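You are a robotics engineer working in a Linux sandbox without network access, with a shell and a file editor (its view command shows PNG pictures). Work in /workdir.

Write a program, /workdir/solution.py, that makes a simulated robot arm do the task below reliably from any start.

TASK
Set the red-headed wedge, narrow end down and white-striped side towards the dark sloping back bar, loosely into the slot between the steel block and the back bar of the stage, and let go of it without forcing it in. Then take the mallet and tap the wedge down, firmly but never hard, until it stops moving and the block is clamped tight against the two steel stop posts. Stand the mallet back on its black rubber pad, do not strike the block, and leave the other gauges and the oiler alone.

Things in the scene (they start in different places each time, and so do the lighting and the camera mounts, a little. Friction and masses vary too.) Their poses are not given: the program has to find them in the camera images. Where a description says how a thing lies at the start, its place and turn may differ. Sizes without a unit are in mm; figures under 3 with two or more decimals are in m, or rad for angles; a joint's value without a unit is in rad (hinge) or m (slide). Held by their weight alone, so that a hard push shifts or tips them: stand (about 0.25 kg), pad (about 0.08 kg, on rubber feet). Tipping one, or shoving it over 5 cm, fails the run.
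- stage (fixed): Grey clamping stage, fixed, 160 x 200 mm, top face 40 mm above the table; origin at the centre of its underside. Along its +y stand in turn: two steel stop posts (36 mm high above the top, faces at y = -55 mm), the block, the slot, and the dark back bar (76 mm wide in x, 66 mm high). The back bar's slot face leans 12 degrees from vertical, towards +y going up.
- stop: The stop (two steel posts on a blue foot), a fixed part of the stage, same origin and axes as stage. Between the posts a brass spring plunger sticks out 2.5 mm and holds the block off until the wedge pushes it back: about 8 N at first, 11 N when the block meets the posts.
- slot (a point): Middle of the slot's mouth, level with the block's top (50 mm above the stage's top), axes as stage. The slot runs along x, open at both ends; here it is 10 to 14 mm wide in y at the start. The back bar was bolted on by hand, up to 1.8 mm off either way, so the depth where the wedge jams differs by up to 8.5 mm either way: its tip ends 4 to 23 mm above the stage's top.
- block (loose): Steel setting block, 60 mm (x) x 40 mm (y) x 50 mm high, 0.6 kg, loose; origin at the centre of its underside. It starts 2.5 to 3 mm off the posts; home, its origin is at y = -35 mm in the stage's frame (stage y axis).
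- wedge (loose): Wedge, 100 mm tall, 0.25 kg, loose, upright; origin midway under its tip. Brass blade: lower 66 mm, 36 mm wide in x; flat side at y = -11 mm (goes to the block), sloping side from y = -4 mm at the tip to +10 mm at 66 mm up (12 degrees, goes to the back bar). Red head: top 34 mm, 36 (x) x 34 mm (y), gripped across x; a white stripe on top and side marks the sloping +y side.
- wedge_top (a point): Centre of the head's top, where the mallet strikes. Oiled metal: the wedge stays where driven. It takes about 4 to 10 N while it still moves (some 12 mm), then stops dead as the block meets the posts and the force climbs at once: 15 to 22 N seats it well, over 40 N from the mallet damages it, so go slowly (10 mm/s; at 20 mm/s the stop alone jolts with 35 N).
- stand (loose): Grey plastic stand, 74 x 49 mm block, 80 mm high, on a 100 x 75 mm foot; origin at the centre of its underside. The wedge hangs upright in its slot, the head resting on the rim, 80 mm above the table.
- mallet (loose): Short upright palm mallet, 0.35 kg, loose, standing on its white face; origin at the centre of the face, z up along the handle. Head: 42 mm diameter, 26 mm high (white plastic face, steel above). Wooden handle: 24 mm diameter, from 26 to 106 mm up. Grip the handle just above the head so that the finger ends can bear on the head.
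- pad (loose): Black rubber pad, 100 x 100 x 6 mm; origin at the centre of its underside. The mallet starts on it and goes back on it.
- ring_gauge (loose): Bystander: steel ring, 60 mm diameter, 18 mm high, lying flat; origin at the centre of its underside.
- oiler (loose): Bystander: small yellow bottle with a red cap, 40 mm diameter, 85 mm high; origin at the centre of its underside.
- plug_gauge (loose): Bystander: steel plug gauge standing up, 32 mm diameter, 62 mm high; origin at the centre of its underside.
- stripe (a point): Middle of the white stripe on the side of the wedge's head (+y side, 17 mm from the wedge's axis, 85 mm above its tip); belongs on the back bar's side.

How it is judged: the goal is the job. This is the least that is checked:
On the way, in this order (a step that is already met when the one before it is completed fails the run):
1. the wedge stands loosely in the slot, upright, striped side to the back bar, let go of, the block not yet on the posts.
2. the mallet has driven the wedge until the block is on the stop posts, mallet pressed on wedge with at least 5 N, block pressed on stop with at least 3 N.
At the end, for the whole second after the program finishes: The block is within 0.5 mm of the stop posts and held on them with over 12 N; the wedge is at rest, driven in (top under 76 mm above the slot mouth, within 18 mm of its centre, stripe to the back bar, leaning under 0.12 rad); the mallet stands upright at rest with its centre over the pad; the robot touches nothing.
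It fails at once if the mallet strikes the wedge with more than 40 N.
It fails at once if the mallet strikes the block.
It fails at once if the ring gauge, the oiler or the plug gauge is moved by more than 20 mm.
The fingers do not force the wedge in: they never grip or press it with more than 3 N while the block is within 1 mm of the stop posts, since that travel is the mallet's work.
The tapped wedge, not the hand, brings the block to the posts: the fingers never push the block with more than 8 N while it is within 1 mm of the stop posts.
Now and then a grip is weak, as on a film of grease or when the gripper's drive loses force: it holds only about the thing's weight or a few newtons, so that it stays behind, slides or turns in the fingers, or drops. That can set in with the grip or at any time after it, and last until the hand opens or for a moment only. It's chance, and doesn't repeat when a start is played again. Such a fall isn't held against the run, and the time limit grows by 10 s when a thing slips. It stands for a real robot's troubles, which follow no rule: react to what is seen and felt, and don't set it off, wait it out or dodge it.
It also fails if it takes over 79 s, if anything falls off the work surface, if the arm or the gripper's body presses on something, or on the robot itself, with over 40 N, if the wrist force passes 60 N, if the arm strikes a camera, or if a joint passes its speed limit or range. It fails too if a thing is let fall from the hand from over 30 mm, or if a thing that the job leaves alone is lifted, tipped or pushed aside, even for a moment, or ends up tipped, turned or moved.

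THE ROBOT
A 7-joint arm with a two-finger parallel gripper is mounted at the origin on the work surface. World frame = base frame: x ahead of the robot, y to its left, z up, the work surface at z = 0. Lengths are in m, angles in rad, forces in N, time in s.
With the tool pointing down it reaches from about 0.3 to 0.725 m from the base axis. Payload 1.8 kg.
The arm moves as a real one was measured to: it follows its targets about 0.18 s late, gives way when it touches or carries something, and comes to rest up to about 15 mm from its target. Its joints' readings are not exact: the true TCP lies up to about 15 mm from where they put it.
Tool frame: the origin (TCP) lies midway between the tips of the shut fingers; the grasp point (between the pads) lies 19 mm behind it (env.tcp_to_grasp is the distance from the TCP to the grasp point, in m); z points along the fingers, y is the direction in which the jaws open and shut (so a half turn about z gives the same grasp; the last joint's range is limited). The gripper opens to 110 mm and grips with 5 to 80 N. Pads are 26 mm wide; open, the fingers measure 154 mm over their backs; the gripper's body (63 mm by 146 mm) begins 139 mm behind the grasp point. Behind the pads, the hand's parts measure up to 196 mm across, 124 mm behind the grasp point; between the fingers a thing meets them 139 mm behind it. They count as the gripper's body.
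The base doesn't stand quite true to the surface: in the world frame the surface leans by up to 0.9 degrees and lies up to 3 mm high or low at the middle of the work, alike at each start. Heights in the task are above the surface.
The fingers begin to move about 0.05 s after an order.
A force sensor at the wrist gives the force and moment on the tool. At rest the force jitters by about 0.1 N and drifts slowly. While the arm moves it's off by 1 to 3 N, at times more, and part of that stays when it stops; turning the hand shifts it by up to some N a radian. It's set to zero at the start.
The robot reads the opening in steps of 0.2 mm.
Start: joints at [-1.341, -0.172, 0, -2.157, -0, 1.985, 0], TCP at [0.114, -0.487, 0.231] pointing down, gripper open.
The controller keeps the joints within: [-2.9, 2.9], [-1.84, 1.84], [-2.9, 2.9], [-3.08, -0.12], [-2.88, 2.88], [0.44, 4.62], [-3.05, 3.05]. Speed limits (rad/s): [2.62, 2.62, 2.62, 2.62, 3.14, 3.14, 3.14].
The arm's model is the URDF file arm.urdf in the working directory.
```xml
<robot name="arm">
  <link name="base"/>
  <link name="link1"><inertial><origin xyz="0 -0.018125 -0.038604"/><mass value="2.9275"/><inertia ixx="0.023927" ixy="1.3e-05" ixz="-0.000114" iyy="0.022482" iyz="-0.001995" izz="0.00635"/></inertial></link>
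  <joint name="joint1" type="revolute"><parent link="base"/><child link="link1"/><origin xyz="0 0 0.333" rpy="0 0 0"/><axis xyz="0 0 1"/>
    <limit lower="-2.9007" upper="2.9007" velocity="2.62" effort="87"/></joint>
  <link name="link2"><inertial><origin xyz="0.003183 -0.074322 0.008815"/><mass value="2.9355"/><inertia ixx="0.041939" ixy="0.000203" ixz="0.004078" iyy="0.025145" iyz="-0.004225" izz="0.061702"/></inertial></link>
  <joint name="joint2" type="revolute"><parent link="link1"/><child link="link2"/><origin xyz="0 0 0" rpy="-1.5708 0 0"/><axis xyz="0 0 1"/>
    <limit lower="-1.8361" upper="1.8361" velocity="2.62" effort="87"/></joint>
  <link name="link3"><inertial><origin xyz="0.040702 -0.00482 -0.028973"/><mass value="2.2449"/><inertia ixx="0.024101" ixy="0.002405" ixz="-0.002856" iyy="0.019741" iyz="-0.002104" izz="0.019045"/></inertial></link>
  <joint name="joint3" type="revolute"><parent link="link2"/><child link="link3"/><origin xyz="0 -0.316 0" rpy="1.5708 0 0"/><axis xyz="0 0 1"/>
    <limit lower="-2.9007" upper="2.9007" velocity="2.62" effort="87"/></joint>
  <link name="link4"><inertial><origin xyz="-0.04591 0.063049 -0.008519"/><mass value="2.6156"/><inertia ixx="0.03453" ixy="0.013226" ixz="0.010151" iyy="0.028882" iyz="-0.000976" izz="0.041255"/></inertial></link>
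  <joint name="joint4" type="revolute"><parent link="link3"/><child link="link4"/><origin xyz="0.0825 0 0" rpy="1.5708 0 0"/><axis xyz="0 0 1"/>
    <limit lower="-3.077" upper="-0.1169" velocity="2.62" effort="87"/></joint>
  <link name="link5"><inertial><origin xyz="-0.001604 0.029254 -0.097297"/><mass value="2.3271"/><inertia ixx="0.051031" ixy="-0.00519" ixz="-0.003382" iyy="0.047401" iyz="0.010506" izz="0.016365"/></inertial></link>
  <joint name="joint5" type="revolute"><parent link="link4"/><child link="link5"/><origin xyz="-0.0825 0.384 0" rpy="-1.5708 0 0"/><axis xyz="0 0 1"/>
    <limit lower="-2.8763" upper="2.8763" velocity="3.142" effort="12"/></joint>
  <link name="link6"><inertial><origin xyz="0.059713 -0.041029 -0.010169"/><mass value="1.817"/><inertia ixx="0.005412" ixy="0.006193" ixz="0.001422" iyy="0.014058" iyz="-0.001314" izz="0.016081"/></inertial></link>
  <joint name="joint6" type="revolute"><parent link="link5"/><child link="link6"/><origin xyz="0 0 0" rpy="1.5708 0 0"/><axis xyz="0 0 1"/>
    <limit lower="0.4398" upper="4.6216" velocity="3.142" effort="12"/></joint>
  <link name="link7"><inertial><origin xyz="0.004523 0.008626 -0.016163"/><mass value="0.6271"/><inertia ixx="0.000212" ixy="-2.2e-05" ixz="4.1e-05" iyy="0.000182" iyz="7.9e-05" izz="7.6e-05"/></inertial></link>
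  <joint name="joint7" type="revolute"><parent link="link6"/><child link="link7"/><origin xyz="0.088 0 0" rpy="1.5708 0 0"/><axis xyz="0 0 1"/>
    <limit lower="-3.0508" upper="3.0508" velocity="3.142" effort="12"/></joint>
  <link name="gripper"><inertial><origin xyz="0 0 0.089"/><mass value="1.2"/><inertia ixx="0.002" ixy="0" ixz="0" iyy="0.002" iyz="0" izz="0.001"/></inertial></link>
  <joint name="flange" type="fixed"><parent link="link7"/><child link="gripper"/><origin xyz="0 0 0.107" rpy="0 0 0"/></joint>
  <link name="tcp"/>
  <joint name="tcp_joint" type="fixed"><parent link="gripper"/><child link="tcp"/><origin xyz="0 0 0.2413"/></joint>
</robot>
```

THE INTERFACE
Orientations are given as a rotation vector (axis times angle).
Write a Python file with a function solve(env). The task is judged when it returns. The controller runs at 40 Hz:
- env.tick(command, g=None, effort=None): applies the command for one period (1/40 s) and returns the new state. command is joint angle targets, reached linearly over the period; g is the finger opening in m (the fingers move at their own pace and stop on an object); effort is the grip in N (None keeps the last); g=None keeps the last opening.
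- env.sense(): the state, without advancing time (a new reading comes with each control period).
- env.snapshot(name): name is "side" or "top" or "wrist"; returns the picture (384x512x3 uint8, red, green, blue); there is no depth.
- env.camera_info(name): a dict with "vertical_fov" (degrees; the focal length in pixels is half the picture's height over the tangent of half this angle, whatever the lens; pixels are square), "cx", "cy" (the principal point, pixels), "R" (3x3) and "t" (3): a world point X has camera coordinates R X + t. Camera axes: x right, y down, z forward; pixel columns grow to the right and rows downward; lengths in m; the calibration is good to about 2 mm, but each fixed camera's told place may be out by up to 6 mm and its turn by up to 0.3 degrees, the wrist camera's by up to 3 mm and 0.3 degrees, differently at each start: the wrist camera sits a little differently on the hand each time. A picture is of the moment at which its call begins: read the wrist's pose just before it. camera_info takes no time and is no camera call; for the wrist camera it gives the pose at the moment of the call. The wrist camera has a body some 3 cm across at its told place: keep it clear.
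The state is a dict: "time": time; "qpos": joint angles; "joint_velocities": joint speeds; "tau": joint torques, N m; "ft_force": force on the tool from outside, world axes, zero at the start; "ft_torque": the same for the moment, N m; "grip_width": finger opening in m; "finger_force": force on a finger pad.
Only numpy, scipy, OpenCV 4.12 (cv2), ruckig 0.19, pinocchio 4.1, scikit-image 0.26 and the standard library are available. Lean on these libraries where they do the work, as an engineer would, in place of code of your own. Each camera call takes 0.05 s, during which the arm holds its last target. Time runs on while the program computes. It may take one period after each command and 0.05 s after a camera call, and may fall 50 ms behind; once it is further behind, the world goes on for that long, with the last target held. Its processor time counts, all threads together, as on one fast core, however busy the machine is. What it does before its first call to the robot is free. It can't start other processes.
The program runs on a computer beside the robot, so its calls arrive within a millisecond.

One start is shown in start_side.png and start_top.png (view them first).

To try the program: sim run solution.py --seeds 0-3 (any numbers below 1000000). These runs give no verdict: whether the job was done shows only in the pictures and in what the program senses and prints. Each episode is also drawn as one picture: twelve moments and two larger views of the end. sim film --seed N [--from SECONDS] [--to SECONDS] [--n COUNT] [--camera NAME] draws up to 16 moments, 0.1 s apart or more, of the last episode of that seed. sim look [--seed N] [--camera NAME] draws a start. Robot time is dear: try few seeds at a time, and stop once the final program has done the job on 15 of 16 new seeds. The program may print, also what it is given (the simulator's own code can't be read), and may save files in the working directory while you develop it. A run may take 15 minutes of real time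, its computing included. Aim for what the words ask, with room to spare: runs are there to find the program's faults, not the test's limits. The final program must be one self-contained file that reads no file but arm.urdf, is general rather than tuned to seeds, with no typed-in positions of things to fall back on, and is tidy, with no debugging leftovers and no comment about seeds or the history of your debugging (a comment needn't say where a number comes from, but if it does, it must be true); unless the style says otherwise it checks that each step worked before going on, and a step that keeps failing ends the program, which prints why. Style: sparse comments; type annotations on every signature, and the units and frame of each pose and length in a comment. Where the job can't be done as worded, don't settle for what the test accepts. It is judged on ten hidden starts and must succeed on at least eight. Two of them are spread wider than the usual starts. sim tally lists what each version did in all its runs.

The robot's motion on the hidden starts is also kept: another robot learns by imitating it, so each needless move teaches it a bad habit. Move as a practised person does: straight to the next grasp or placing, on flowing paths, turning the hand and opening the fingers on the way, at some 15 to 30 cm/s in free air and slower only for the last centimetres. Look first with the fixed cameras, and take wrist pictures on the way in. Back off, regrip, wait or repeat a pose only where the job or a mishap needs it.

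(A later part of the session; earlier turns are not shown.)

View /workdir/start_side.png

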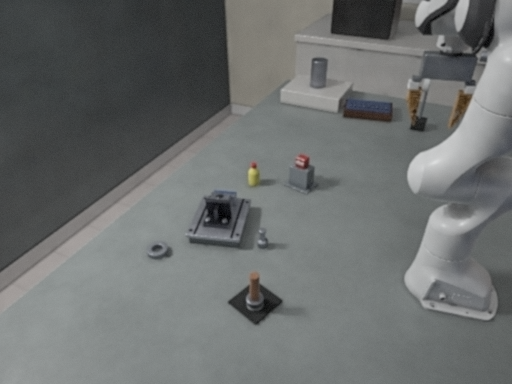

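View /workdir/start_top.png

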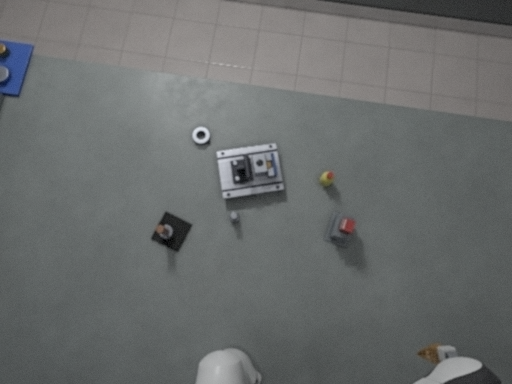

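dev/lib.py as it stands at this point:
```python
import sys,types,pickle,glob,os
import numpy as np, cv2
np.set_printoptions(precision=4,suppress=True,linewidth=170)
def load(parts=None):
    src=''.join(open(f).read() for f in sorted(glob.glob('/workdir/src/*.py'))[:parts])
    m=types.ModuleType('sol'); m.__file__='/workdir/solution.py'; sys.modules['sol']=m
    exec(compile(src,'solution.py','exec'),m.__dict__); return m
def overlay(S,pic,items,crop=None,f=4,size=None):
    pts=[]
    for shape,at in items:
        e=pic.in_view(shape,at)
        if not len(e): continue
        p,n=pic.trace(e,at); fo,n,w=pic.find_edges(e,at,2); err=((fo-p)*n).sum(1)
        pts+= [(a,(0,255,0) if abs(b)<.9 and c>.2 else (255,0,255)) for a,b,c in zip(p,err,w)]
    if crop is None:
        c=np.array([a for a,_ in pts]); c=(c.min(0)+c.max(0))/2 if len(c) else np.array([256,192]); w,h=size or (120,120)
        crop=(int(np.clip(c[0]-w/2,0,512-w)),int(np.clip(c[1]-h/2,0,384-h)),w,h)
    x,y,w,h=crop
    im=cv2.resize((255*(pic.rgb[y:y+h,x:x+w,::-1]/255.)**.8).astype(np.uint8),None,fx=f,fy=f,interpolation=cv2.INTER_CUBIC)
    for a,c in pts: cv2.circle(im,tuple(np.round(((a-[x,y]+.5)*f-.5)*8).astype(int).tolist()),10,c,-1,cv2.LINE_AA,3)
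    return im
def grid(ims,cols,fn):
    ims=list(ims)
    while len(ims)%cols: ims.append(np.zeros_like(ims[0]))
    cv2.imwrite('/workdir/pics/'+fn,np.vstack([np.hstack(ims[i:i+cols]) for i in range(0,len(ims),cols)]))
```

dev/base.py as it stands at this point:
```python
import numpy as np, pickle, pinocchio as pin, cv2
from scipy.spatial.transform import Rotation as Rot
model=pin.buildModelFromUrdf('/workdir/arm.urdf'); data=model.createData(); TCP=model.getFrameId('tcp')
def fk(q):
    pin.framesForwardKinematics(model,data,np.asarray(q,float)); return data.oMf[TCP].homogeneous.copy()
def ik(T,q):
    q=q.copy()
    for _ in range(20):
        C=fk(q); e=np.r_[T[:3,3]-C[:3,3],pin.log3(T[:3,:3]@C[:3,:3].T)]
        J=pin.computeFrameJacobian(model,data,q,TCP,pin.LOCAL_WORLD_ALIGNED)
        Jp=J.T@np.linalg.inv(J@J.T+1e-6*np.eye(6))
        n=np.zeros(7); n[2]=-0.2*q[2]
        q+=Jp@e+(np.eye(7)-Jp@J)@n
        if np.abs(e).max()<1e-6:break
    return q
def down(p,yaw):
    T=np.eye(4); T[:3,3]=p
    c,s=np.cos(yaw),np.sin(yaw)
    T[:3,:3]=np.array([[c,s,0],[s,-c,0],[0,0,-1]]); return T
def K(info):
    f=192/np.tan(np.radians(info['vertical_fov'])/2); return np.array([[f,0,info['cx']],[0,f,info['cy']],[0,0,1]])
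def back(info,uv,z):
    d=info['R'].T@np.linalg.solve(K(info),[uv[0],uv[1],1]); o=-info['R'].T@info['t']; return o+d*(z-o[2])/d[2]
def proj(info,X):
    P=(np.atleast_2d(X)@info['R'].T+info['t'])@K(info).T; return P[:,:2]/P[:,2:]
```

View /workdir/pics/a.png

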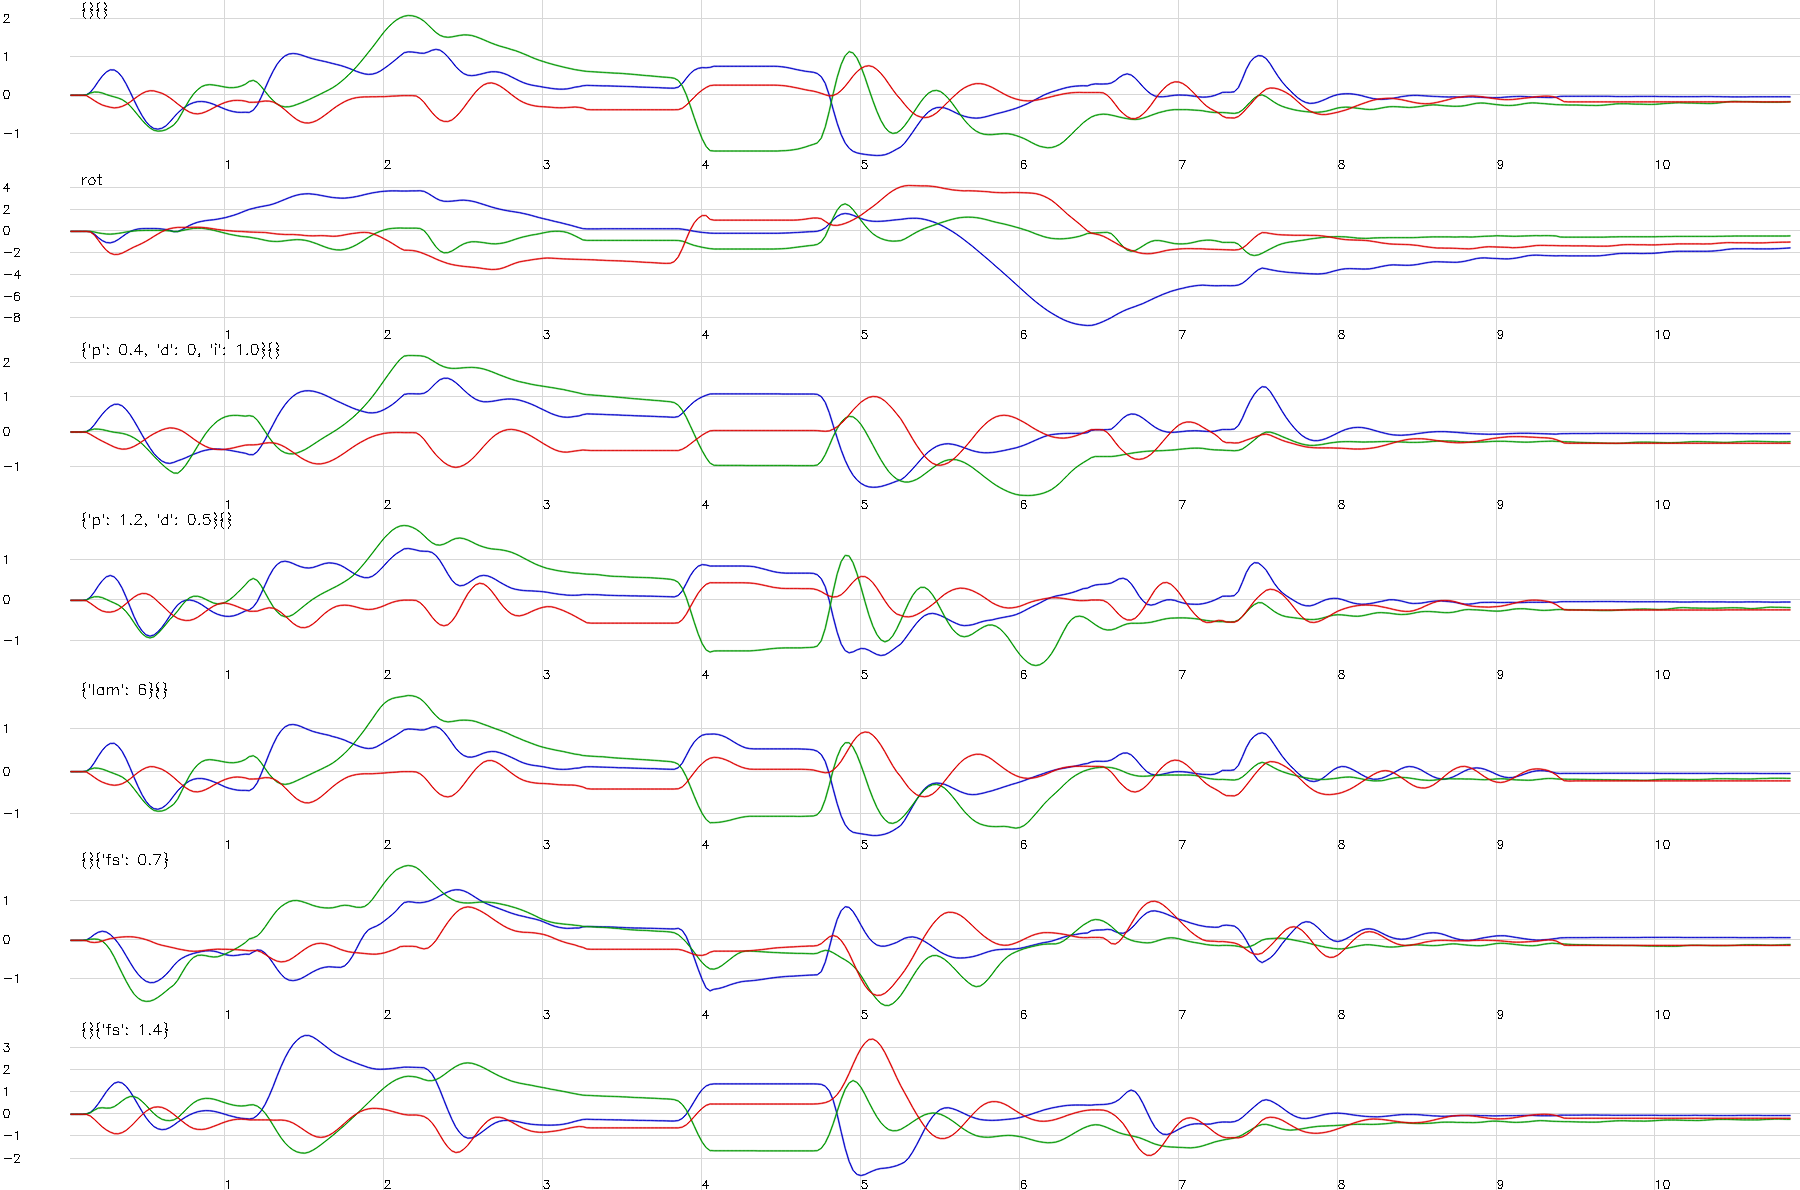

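```bash
cd /workdir; cat > src/d_search.py <<'E'
# ---------------------------------------------------------------- finding things from afar


def blobs(picture: Picture, channel: int, size: float, count: int) -> list[Array]:
    """Pixels of the strongest blobs of about the given size (m) within the arm's reach."""
    sigma = 0.4 * size * picture.focal / picture.camera[2, 3]
    image = np.ascontiguousarray(picture.channels[..., channel])
    response = cv2.GaussianBlur(image, (0, 0), sigma) - cv2.blur(image, (int(7 * sigma) | 1,) * 2)
    rows, columns = np.nonzero(response == cv2.dilate(response, np.ones((9, 9))))
    found = []
    for i in np.argsort(-response[rows, columns])[:60]:
        pixel = np.array([columns[i], rows[i]], float)
        x, y, _ = picture.on_level(pixel, 0.05)
        if x > 0.15 and 0.25 < np.hypot(x, y) < 0.86:
            found.append(pixel)
    return found[:count]


def search(picture: Picture, shape: Shape, pixels: Iterable[Array], anchor: Array,
           rests: Sequence[Array], yaws: Array, reach: int) -> tuple[float, Array]:
    """Score and world pose of the best match of a shape, its anchor point near one of the pixels.

    anchor: m, thing's frame. rests: its possible poses at the world's origin, to be turned by yaws.
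    """
    best = (0.0, pose())
    stride = 1 + len(shape.edges) // 150
    for pixel in pixels:
        for rest in rests:
            spot = picture.on_level(pixel, apply(rest, anchor)[2])
            for yaw in yaws:
                turned = pose(turn=yaw * Z) @ rest
                match = picture.slide(shape, pose(spot - apply(turned, anchor)) @ turned, reach, stride)
                best = max(best, match, key=lambda scored: scored[0])
    return best


def turns(count: int, span: float = 2 * np.pi) -> Array:
    return np.arange(count) * span / count


E
cat > dev/an5.py <<'E'
import sys; sys.path.insert(0,'/workdir/dev')
from lib import *; import base,time
S=load(4); from sol import *
d=pickle.load(open('/workdir/data/explore0.pkl','rb')); info=d['pics'][0]['info']
STAND=box(37,-24.5,24.5,-14,66)
ims=[]
for s in range(72):
    pic=Picture(cv2.imread(f'/workdir/looks/top_{s}.png')[...,::-1].copy(),info); t=time.process_time()
    dark=blobs(pic,DARK,.06,4); FL=(.01,.01,.001,.003,.003,.1)
    a,st=search(pic,STAGE+BAR+BLOCK,dark,np.array([0,.02,.07]),[pose()],turns(60),4); st=pic.fit(STAGE+BAR+BLOCK,st,FL)
    b,w=search(pic,WEDGE+STAND,blobs(pic,RED,.035,3),Z*.095,[pose(Z*.014)],turns(24),2); w=pic.fit(WEDGE+STAND,w,(.01,.01,.001,.003,.003,.3))
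    c,p=search(pic,PAD,dark,Z*.006,[pose()],turns(10,np.pi/2),5); p=pic.fit(PAD,p,FL)
    e,m=pic.slide(MALLET,pose(p.pose[:3,3]+Z*.006),12); m=pic.fit(MALLET,m,FL)
    print(s,'%.2f'%(time.process_time()-t),*['| %.2f %.2f %3d (%.2f %5.2f %5.2f)'%(x,f.support,f.count,*f.pose[:2,3],yaw_of(f.pose)) for x,f in ((a,st),(b,w),(c,p),(e,m))],((m.pose-p.pose)[:2,3]*1e3).round())
    ims.append(np.hstack([overlay(S,pic,[(WEDGE+STAND,w.pose)],size=(30,30),f=5),overlay(S,pic,[(MALLET,m.pose)],size=(30,30),f=5)]))
grid(ims,6,'a.png')
E
python dev/an5.py
```

View /workdir/pics/a.png

```text
0 0.23 | 0.83 0.92 332 (0.70 -0.09 -0.34) | 0.76 0.61  65 (0.61  0.23 -0.26) | 0.88 0.88  86 (0.41 -0.23 -0.07) | 0.78 0.81 109 (0.42 -0.23 -0.00) [7. 3.]
1 0.24 | 0.66 0.62 224 (0.65 -0.04  0.34) | 0.52 0.73  98 (0.53 -0.36  0.03) | 0.90 0.81  79 (0.48  0.34  1.40) | 0.75 0.81 109 (0.48  0.33 -0.00) [-3. -7.]
2 0.22 | 0.77 0.73 266 (0.55 -0.01 -0.21) | 0.77 0.58  61 (0.46  0.29  0.21) | 0.89 0.88  86 (0.41 -0.40  1.40) | 0.78 0.76 103 (0.40 -0.40  0.00) [-12.  -5.]
3 0.23 | 0.77 0.77 278 (0.59 -0.14  0.01) | 0.46 0.53  58 (0.47 -0.39 -1.32) | 0.93 0.84  82 (0.45  0.35  1.37) | 0.63 0.64  86 (0.46  0.36  0.00) [ 8. 12.]
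4 0.23 | 0.67 0.54 195 (0.56  0.09 -0.40) | 0.61 0.57  60 (0.38 -0.16 -1.79) | 0.92 0.89  87 (0.53  0.34 -0.04) | 0.78 0.85 115 (0.54  0.34  0.00) [ 9. -4.]
5 0.21 | 0.70 0.72 262 (0.62  0.03 -0.07) | 0.70 0.55  58 (0.45  0.28  0.41) | 0.94 0.94  92 (0.58 -0.30  1.31) | 0.71 0.72  97 (0.59 -0.30  0.00) [4. 3.]
6 0.22 | 0.79 0.85 307 (0.68 -0.13 -0.12) | 0.68 0.62  66 (0.53  0.17  0.22) | 0.85 0.95  93 (0.48 -0.28  1.48) | 0.66 0.89 119 (0.50 -0.30  0.00) [ 14. -14.]
7 0.21 | 0.88 0.88 319 (0.51  0.03 -0.32) | 0.50 0.60  64 (0.32 -0.28 -1.74) | 0.95 0.90  88 (0.64  0.23  0.25) | 0.64 0.78 104 (0.65  0.24  0.00) [11. 10.]
8 0.21 | 0.73 0.77 278 (0.58 -0.00  0.15) | 0.54 0.59  63 (0.42 -0.34  3.05) | 0.90 0.96  94 (0.48  0.32  0.07) | 0.69 0.79 107 (0.48  0.32 -0.00) [6. 6.]
9 0.22 | 0.69 0.58 210 (0.67 -0.07  0.21) | 0.73 0.46  49 (0.52  0.24  0.22) | 0.73 0.99  97 (0.46 -0.26  0.21) | 0.74 0.82 110 (0.46 -0.25 -0.00) [-1.  2.]
10 0.23 | 0.77 0.74 269 (0.63 -0.01 -0.30) | 0.51 0.72  96 (0.48 -0.25  0.30) | 0.97 0.97  95 (0.51  0.21  0.28) | 0.74 0.85 114 (0.50  0.22  0.00) [-14.  10.]
11 0.21 | 0.64 0.56 203 (0.62 -0.07 -0.40) | 0.43 0.50  53 (0.51 -0.35 -1.44) | 0.92 0.66  65 (0.45  0.39 -0.06) | 0.72 0.73  98 (0.43  0.40  0.00) [-14.  14.]
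12 0.23 | 0.70 0.79 286 (0.61  0.09 -0.26) | 0.74 0.73  77 (0.51  0.35 -0.06) | 0.97 0.91  89 (0.45 -0.20  1.28) | 0.73 0.73  98 (0.44 -0.20 -0.00) [-14.  -7.]
13 0.22 | 0.75 0.85 306 (0.65  0.08 -0.18) | 0.63 0.60  64 (0.52  0.32 -0.10) | 0.94 0.97  95 (0.46 -0.20 -0.02) | 0.70 0.85 114 (0.47 -0.20  0.01) [ 6. -7.]
14 0.21 | 0.86 0.87 316 (0.68  0.03  0.21) | 0.45 0.47  50 (0.54 -0.23 -1.53) | 0.97 0.98  96 (0.57  0.28  1.37) | 0.67 0.80 108 (0.55  0.27 -0.00) [-16.  -8.]
15 0.22 | 0.66 0.66 240 (0.58 -0.11 -0.36) | 0.46 0.49  52 (0.45 -0.40 -2.82) | 0.92 0.91  89 (0.48  0.36  0.30) | 0.70 0.79 106 (0.49  0.35 -0.01) [ 10. -15.]
16 0.21 | 0.63 0.51 183 (0.68 -0.08 -0.24) | 0.64 0.61  65 (0.62  0.21  0.34) | 0.86 0.91  89 (0.52 -0.24  1.27) | 0.77 0.84 113 (0.52 -0.24  0.01) [0. 5.]
17 0.23 | 0.72 0.89 323 (0.54 -0.10 -0.14) | 0.50 0.55  58 (0.36 -0.32  2.69) | 0.94 0.95  93 (0.52  0.32  1.27) | 0.61 0.83 111 (0.52  0.33  0.00) [1. 8.]
18 0.21 | 0.74 0.77 278 (0.66 -0.07 -0.34) | 0.45 0.36  48 (0.76  0.23 -2.65) | 0.89 0.89  87 (0.59  0.23  0.06) | 0.78 0.77 103 (0.59  0.22 -0.00) [ -1. -12.]
19 0.21 | 0.84 0.78 284 (0.48  0.05 -0.33) | 0.44 0.56  59 (0.35 -0.27 -3.12) | 0.79 0.78  76 (0.50  0.06  1.22) | 0.15 0.18  24 (0.46  0.03  0.00) [-35. -32.]
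20 0.21 | 0.80 0.80 290 (0.71 -0.05 -0.01) | 0.76 0.75  80 (0.64  0.22  0.27) | 0.89 0.91  89 (0.42 -0.40  1.22) | 0.61 0.83 111 (0.42 -0.40  0.00) [ 2. -6.]
21 0.20 | 0.77 0.80 289 (0.68 -0.02 -0.13) | 0.64 0.52  55 (0.48  0.22  0.29) | 0.97 0.99  97 (0.43 -0.28  0.02) | 0.73 0.83 112 (0.44 -0.28 -0.00) [9. 1.]
22 0.22 | 0.83 0.86 311 (0.71 -0.04  0.02) | 0.53 0.59  63 (0.57 -0.29 -1.41) | 0.88 0.95  93 (0.43  0.31  0.23) | 0.69 0.84 112 (0.45  0.32 -0.00) [13. 14.]
23 0.21 | 0.79 0.71 257 (0.69 -0.03 -0.32) | 0.67 0.48  51 (0.58  0.25 -0.14) | 0.81 0.89  87 (0.43 -0.33  0.14) | 0.68 0.72  96 (0.44 -0.32 -0.00) [ 3. 10.]
24 0.22 | 0.75 0.82 300 (0.52  0.06 -0.05) | 0.65 0.66  70 (0.39  0.36  0.02) | 0.85 0.94  92 (0.45 -0.37  1.26) | 0.74 0.81 109 (0.45 -0.38 -0.01) [ -6. -10.]
25 0.21 | 0.72 0.62 223 (0.68 -0.11 -0.09) | 0.43 0.27  33 (0.51  0.17 -2.39) | 0.91 0.93  91 (0.52  0.20 -0.06) | 0.67 0.87 117 (0.53  0.18  0.01) [  7. -17.]
26 0.21 | 0.71 0.76 274 (0.67 -0.00  0.10) | 0.45 0.50  53 (0.58 -0.25 -1.75) | 0.97 0.98  96 (0.56  0.33  0.28) | 0.76 0.81 108 (0.56  0.32 -0.00) [-8. -3.]
27 0.21 | 0.66 0.74 266 (0.71  0.06 -0.17) | 0.74 0.55  58 (0.62  0.36 -0.22) | 0.79 0.70  69 (0.74  0.07  1.41) | 0.20 0.24  33 (0.75  0.08 -0.00) [14. 13.]
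28 0.21 | 0.63 0.65 233 (0.69  0.09 -0.35) | 0.70 0.75  80 (0.53  0.34 -0.20) | 0.71 0.57  56 (0.71  0.10  1.22) | 0.17 0.19  25 (0.68  0.07  0.00) [-27. -29.]
29 0.22 | 0.71 0.79 285 (0.59  0.01 -0.17) | 0.55 0.58  62 (0.53 -0.27 -1.71) | 0.90 0.96  94 (0.43  0.18  0.36) | 0.77 0.76 102 (0.43  0.18  0.00) [-6. -2.]
30 0.22 | 0.70 0.88 316 (0.68 -0.07  0.04) | 0.66 0.67  71 (0.59  0.23  0.26) | 0.70 0.62  61 (0.70 -0.06  0.02) | 0.14 0.19  25 (0.69 -0.11  0.00) [-14. -46.]
31 0.22 | 0.59 0.57 206 (0.50  0.07  0.07) | 0.59 0.54  57 (0.41 -0.19 -1.80) | 0.69 0.63  62 (0.51  0.08  0.07) | 0.15 0.19  26 (0.50  0.04  0.00) [-10. -41.]
32 0.23 | 0.91 0.94 341 (0.61  0.11 -0.12) | 0.58 0.57  60 (0.51 -0.17 -3.11) | 0.96 0.98  96 (0.44  0.34  1.36) | 0.69 0.80 107 (0.45  0.33 -0.00) [ 11. -11.]
33 0.22 | 0.89 0.88 320 (0.66  0.03 -0.22) | 0.64 0.74  78 (0.49 -0.27 -2.98) | 0.96 0.97  95 (0.44  0.21  1.47) | 0.79 0.85 114 (0.42  0.22  0.00) [-14.  10.]
34 0.22 | 0.64 0.68 248 (0.49 -0.08  0.06) | 0.44 0.53  56 (0.41 -0.41 -2.75) | 0.89 0.92  90 (0.54  0.36  0.28) | 0.71 0.84 113 (0.55  0.35  0.01) [ 11. -14.]
35 0.22 | 0.82 0.87 318 (0.49  0.01  0.30) | 0.48 0.52  55 (0.42 -0.28 -1.94) | 0.90 0.99  97 (0.35  0.29  1.25) | 0.73 0.87 116 (0.35  0.29 -0.00) [-0.  2.]
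36 0.23 | 0.88 0.85 307 (0.58  0.05 -0.11) | 0.77 0.70  74 (0.46  0.36 -0.24) | 0.90 0.98  96 (0.46 -0.25  0.17) | 0.70 0.81 109 (0.46 -0.26  0.00) [-7. -1.]
37 0.22 | 0.68 0.85 308 (0.56  0.06  0.14) | 0.73 0.70  75 (0.42  0.34 -0.27) | 0.98 0.97  95 (0.46 -0.26  1.42) | 0.80 0.83 112 (0.45 -0.27  0.01) [-14.  -2.]
38 0.23 | 0.68 0.78 281 (0.66 -0.16  0.05) | 0.46 0.58  61 (0.56 -0.41 -1.56) | 0.93 0.96  94 (0.40  0.20  0.22) | 0.78 0.86 115 (0.41  0.22 -0.00) [12. 14.]
39 0.22 | 0.69 0.65 238 (0.51 -0.08 -0.15) | 0.51 0.57  60 (0.36 -0.38 -3.14) | 0.83 0.85  83 (0.55  0.26  1.25) | 0.75 0.81 110 (0.55  0.25 -0.00) [ 5. -3.]
40 0.23 | 0.69 0.77 277 (0.55 -0.10 -0.34) | 0.71 0.69  73 (0.41  0.19 -0.19) | 0.91 0.94  92 (0.49 -0.41  1.26) | 0.68 0.76 102 (0.49 -0.41 -0.00) [-2. -2.]
41 0.22 | 0.88 0.89 323 (0.65  0.11  0.20) | 0.67 0.41  43 (0.56  0.36  0.40) | 0.93 0.97  95 (0.56 -0.33  1.27) | 0.60 0.86 115 (0.56 -0.31 -0.00) [-3. 18.]
42 0.21 | 0.80 0.86 312 (0.58  0.04  0.08) | 0.46 0.51  54 (0.45 -0.22 -1.81) | 0.92 0.95  93 (0.56  0.33  0.05) | 0.69 0.81 109 (0.56  0.34  0.00) [6. 9.]
43 0.22 | 0.90 0.95 344 (0.69 -0.11  0.20) | 0.65 0.67  71 (0.54 -0.36  2.70) | 0.94 0.94  92 (0.44  0.29 -0.01) | 0.74 0.87 117 (0.43  0.30 -0.00) [-0.  9.]
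44 0.23 | 0.77 0.81 292 (0.67 -0.02  0.33) | 0.64 0.66  70 (0.59  0.31 -0.38) | 0.83 0.97  95 (0.46 -0.23  1.33) | 0.74 0.84 113 (0.45 -0.23 -0.00) [-8. -2.]
45 0.22 | 0.72 0.95 343 (0.66  0.05  0.15) | 0.56 0.59  63 (0.54 -0.23  2.95) | 0.94 0.95  93 (0.52  0.25  1.13) | 0.76 0.77 103 (0.53  0.26 -0.00) [11.  1.]
46 0.22 | 0.73 0.81 294 (0.64 -0.12  0.07) | 0.75 0.58  61 (0.46  0.20  0.23) | 0.91 0.98  96 (0.44 -0.41  1.41) | 0.64 0.72  96 (0.44 -0.40 -0.00) [-6.  4.]
47 0.22 | 0.80 0.85 311 (0.52  0.09 -0.28) | 0.74 0.75  79 (0.37  0.36 -0.03) | 0.96 0.94  92 (0.55 -0.28  1.33) | 0.80 0.86 116 (0.55 -0.28  0.00) [-0. -4.]
48 0.22 | 0.87 0.89 323 (0.49 -0.04  0.09) | 0.55 0.70  94 (0.36 -0.33 -0.15) | 0.85 0.98  96 (0.44  0.25  1.37) | 0.79 0.75 101 (0.45  0.25 -0.01) [5. 1.]
49 0.22 | 0.83 0.75 271 (0.60 -0.01 -0.02) | 0.81 0.61  65 (0.48  0.27 -0.02) | 0.71 0.72  71 (0.60 -0.00 -0.01) | 0.21 0.16  21 (0.65 -0.04  0.00) [ 45. -36.]
50 0.22 | 0.94 0.94 343 (0.58  0.03  0.31) | 0.56 0.53  56 (0.42 -0.31  2.03) | 0.77 0.95  93 (0.57  0.29  0.05) | 0.79 0.75 100 (0.56  0.30  0.00) [-10.   5.]
51 0.22 | 0.73 0.70 255 (0.59 -0.14 -0.24) | 0.79 0.62  66 (0.44  0.16  0.41) | 0.73 0.67  66 (0.61 -0.14  1.32) | 0.15 0.21  28 (0.58 -0.18 -0.00) [-27. -36.]
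52 0.22 | 0.69 0.86 312 (0.63  0.12 -0.36) | 0.50 0.46  49 (0.47 -0.18 -1.88) | 0.76 0.70  69 (0.66  0.14  1.20) | 0.16 0.17  23 (0.62  0.10 -0.00) [-35. -33.]
53 0.22 | 0.92 0.92 333 (0.69  0.04  0.30) | 0.69 0.61  65 (0.63  0.31  0.28) | 0.82 0.94  92 (0.57 -0.23  0.23) | 0.73 0.82 111 (0.58 -0.24 -0.00) [ 4. -6.]
54 0.22 | 0.65 0.77 282 (0.52 -0.09  0.04) | 0.45 0.53  56 (0.38 -0.38 -1.67) | 0.95 0.98  96 (0.52  0.24  0.12) | 0.72 0.79 106 (0.53  0.23 -0.01) [ 3. -9.]
55 0.22 | 0.75 0.69 250 (0.71  0.10 -0.22) | 0.75 0.55  58 (0.60  0.35  0.31) | 0.88 0.70  69 (0.36 -0.25  1.41) | 0.71 0.75 101 (0.36 -0.24  0.00) [-2. 11.]
56 0.22 | 0.66 0.77 279 (0.66 -0.03  0.16) | 0.56 0.79  84 (0.56 -0.28 -2.75) | 0.97 0.87  85 (0.47  0.27  0.17) | 0.72 0.83 111 (0.48  0.28  0.00) [9. 5.]
57 0.22 | 0.72 0.84 306 (0.53 -0.08 -0.17) | 0.72 0.69  73 (0.38  0.21  0.02) | 0.89 0.94  92 (0.53 -0.35  1.50) | 0.77 0.80 107 (0.52 -0.35  0.00) [-9. -1.]
58 0.22 | 0.58 0.57 204 (0.65  0.07 -0.39) | 0.47 0.58  61 (0.52 -0.23 -1.67) | 0.92 0.94  92 (0.51  0.39  1.15) | 0.65 0.80 108 (0.52  0.38 -0.01) [  5. -11.]
59 0.21 | 0.84 0.81 295 (0.62  0.10 -0.01) | 0.72 0.73  77 (0.46  0.33 -0.25) | 0.95 0.96  94 (0.46 -0.39 -0.04) | 0.82 0.81 109 (0.47 -0.38 -0.00) [15.  9.]
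60 0.22 | 0.85 0.84 302 (0.72 -0.03  0.30) | 0.66 0.42  45 (0.63  0.29  0.04) | 0.89 0.85  83 (0.40 -0.37  1.21) | 0.67 0.66  89 (0.41 -0.38  0.00) [  8. -10.]
61 0.21 | 0.75 0.69 250 (0.70  0.05  0.13) | 0.53 0.49  52 (0.59 -0.25 -1.49) | 0.74 0.61  60 (0.72  0.06  0.12) | 0.24 0.21  28 (0.73  0.08 -0.00) [12. 20.]
62 0.22 | 0.60 0.73 267 (0.51  0.01 -0.16) | 0.75 0.65  69 (0.40  0.27 -0.05) | 0.78 0.77  75 (0.55 -0.32  0.11) | 0.74 0.83 111 (0.55 -0.31 -0.00) [1. 9.]
63 0.23 | 0.89 0.87 316 (0.51  0.04 -0.01) | 0.68 0.72  76 (0.39  0.26 -0.12) | 0.87 0.93  91 (0.35 -0.38  1.47) | 0.76 0.73  98 (0.35 -0.39 -0.00) [-1. -8.]
64 0.22 | 0.66 0.90 325 (0.57  0.01 -0.17) | 0.79 0.73  77 (0.44  0.31  0.01) | 0.87 0.90  88 (0.53 -0.31  0.02) | 0.79 0.84 113 (0.55 -0.32 -0.00) [16. -9.]
65 0.22 | 0.83 0.91 332 (0.50  0.01 -0.24) | 0.52 0.62  66 (0.42 -0.28 -2.91) | 0.74 0.73  72 (0.51  0.02  1.33) | 0.17 0.16  22 (0.48 -0.02 -0.00) [-34. -37.]
66 0.22 | 0.75 0.93 336 (0.67 -0.11  0.06) | 0.45 0.39  47 (0.68  0.22  0.52) | 0.97 0.98  96 (0.45  0.22  1.36) | 0.81 0.79 106 (0.46  0.22 -0.00) [10.  0.]
67 0.22 | 0.79 0.88 319 (0.50  0.04 -0.18) | 0.53 0.75 100 (0.41 -0.20  0.13) | 0.93 0.95  93 (0.38  0.29  1.41) | 0.69 0.67  90 (0.39  0.30 -0.00) [12. 13.]
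68 0.23 | 0.83 0.88 321 (0.51 -0.02 -0.04) | 0.66 0.80  85 (0.42  0.25 -0.50) | 0.70 0.63  62 (0.52 -0.01 -0.06) | 0.18 0.16  21 (0.55 -0.05  0.00) [ 24. -44.]
69 0.23 | 0.72 0.80 290 (0.56  0.06  0.13) | 0.69 0.54  57 (0.48  0.35  0.31) | 0.96 0.99  97 (0.51 -0.21  1.20) | 0.76 0.82 110 (0.52 -0.22 -0.00) [ 7. -8.]
70 0.22 | 0.84 0.86 312 (0.66  0.00  0.30) | 0.47 0.50  53 (0.50 -0.32  2.93) | 0.92 0.95  93 (0.60  0.31  1.21) | 0.71 0.84 114 (0.60  0.30 -0.00) [-0. -8.]
71 0.22 | 0.79 0.84 305 (0.68 -0.01  0.08) | 0.63 0.61  65 (0.58  0.29 -0.25) | 0.84 0.93  91 (0.57 -0.34  1.28) | 0.68 0.82 111 (0.59 -0.33  0.01) [14. 10.]
```

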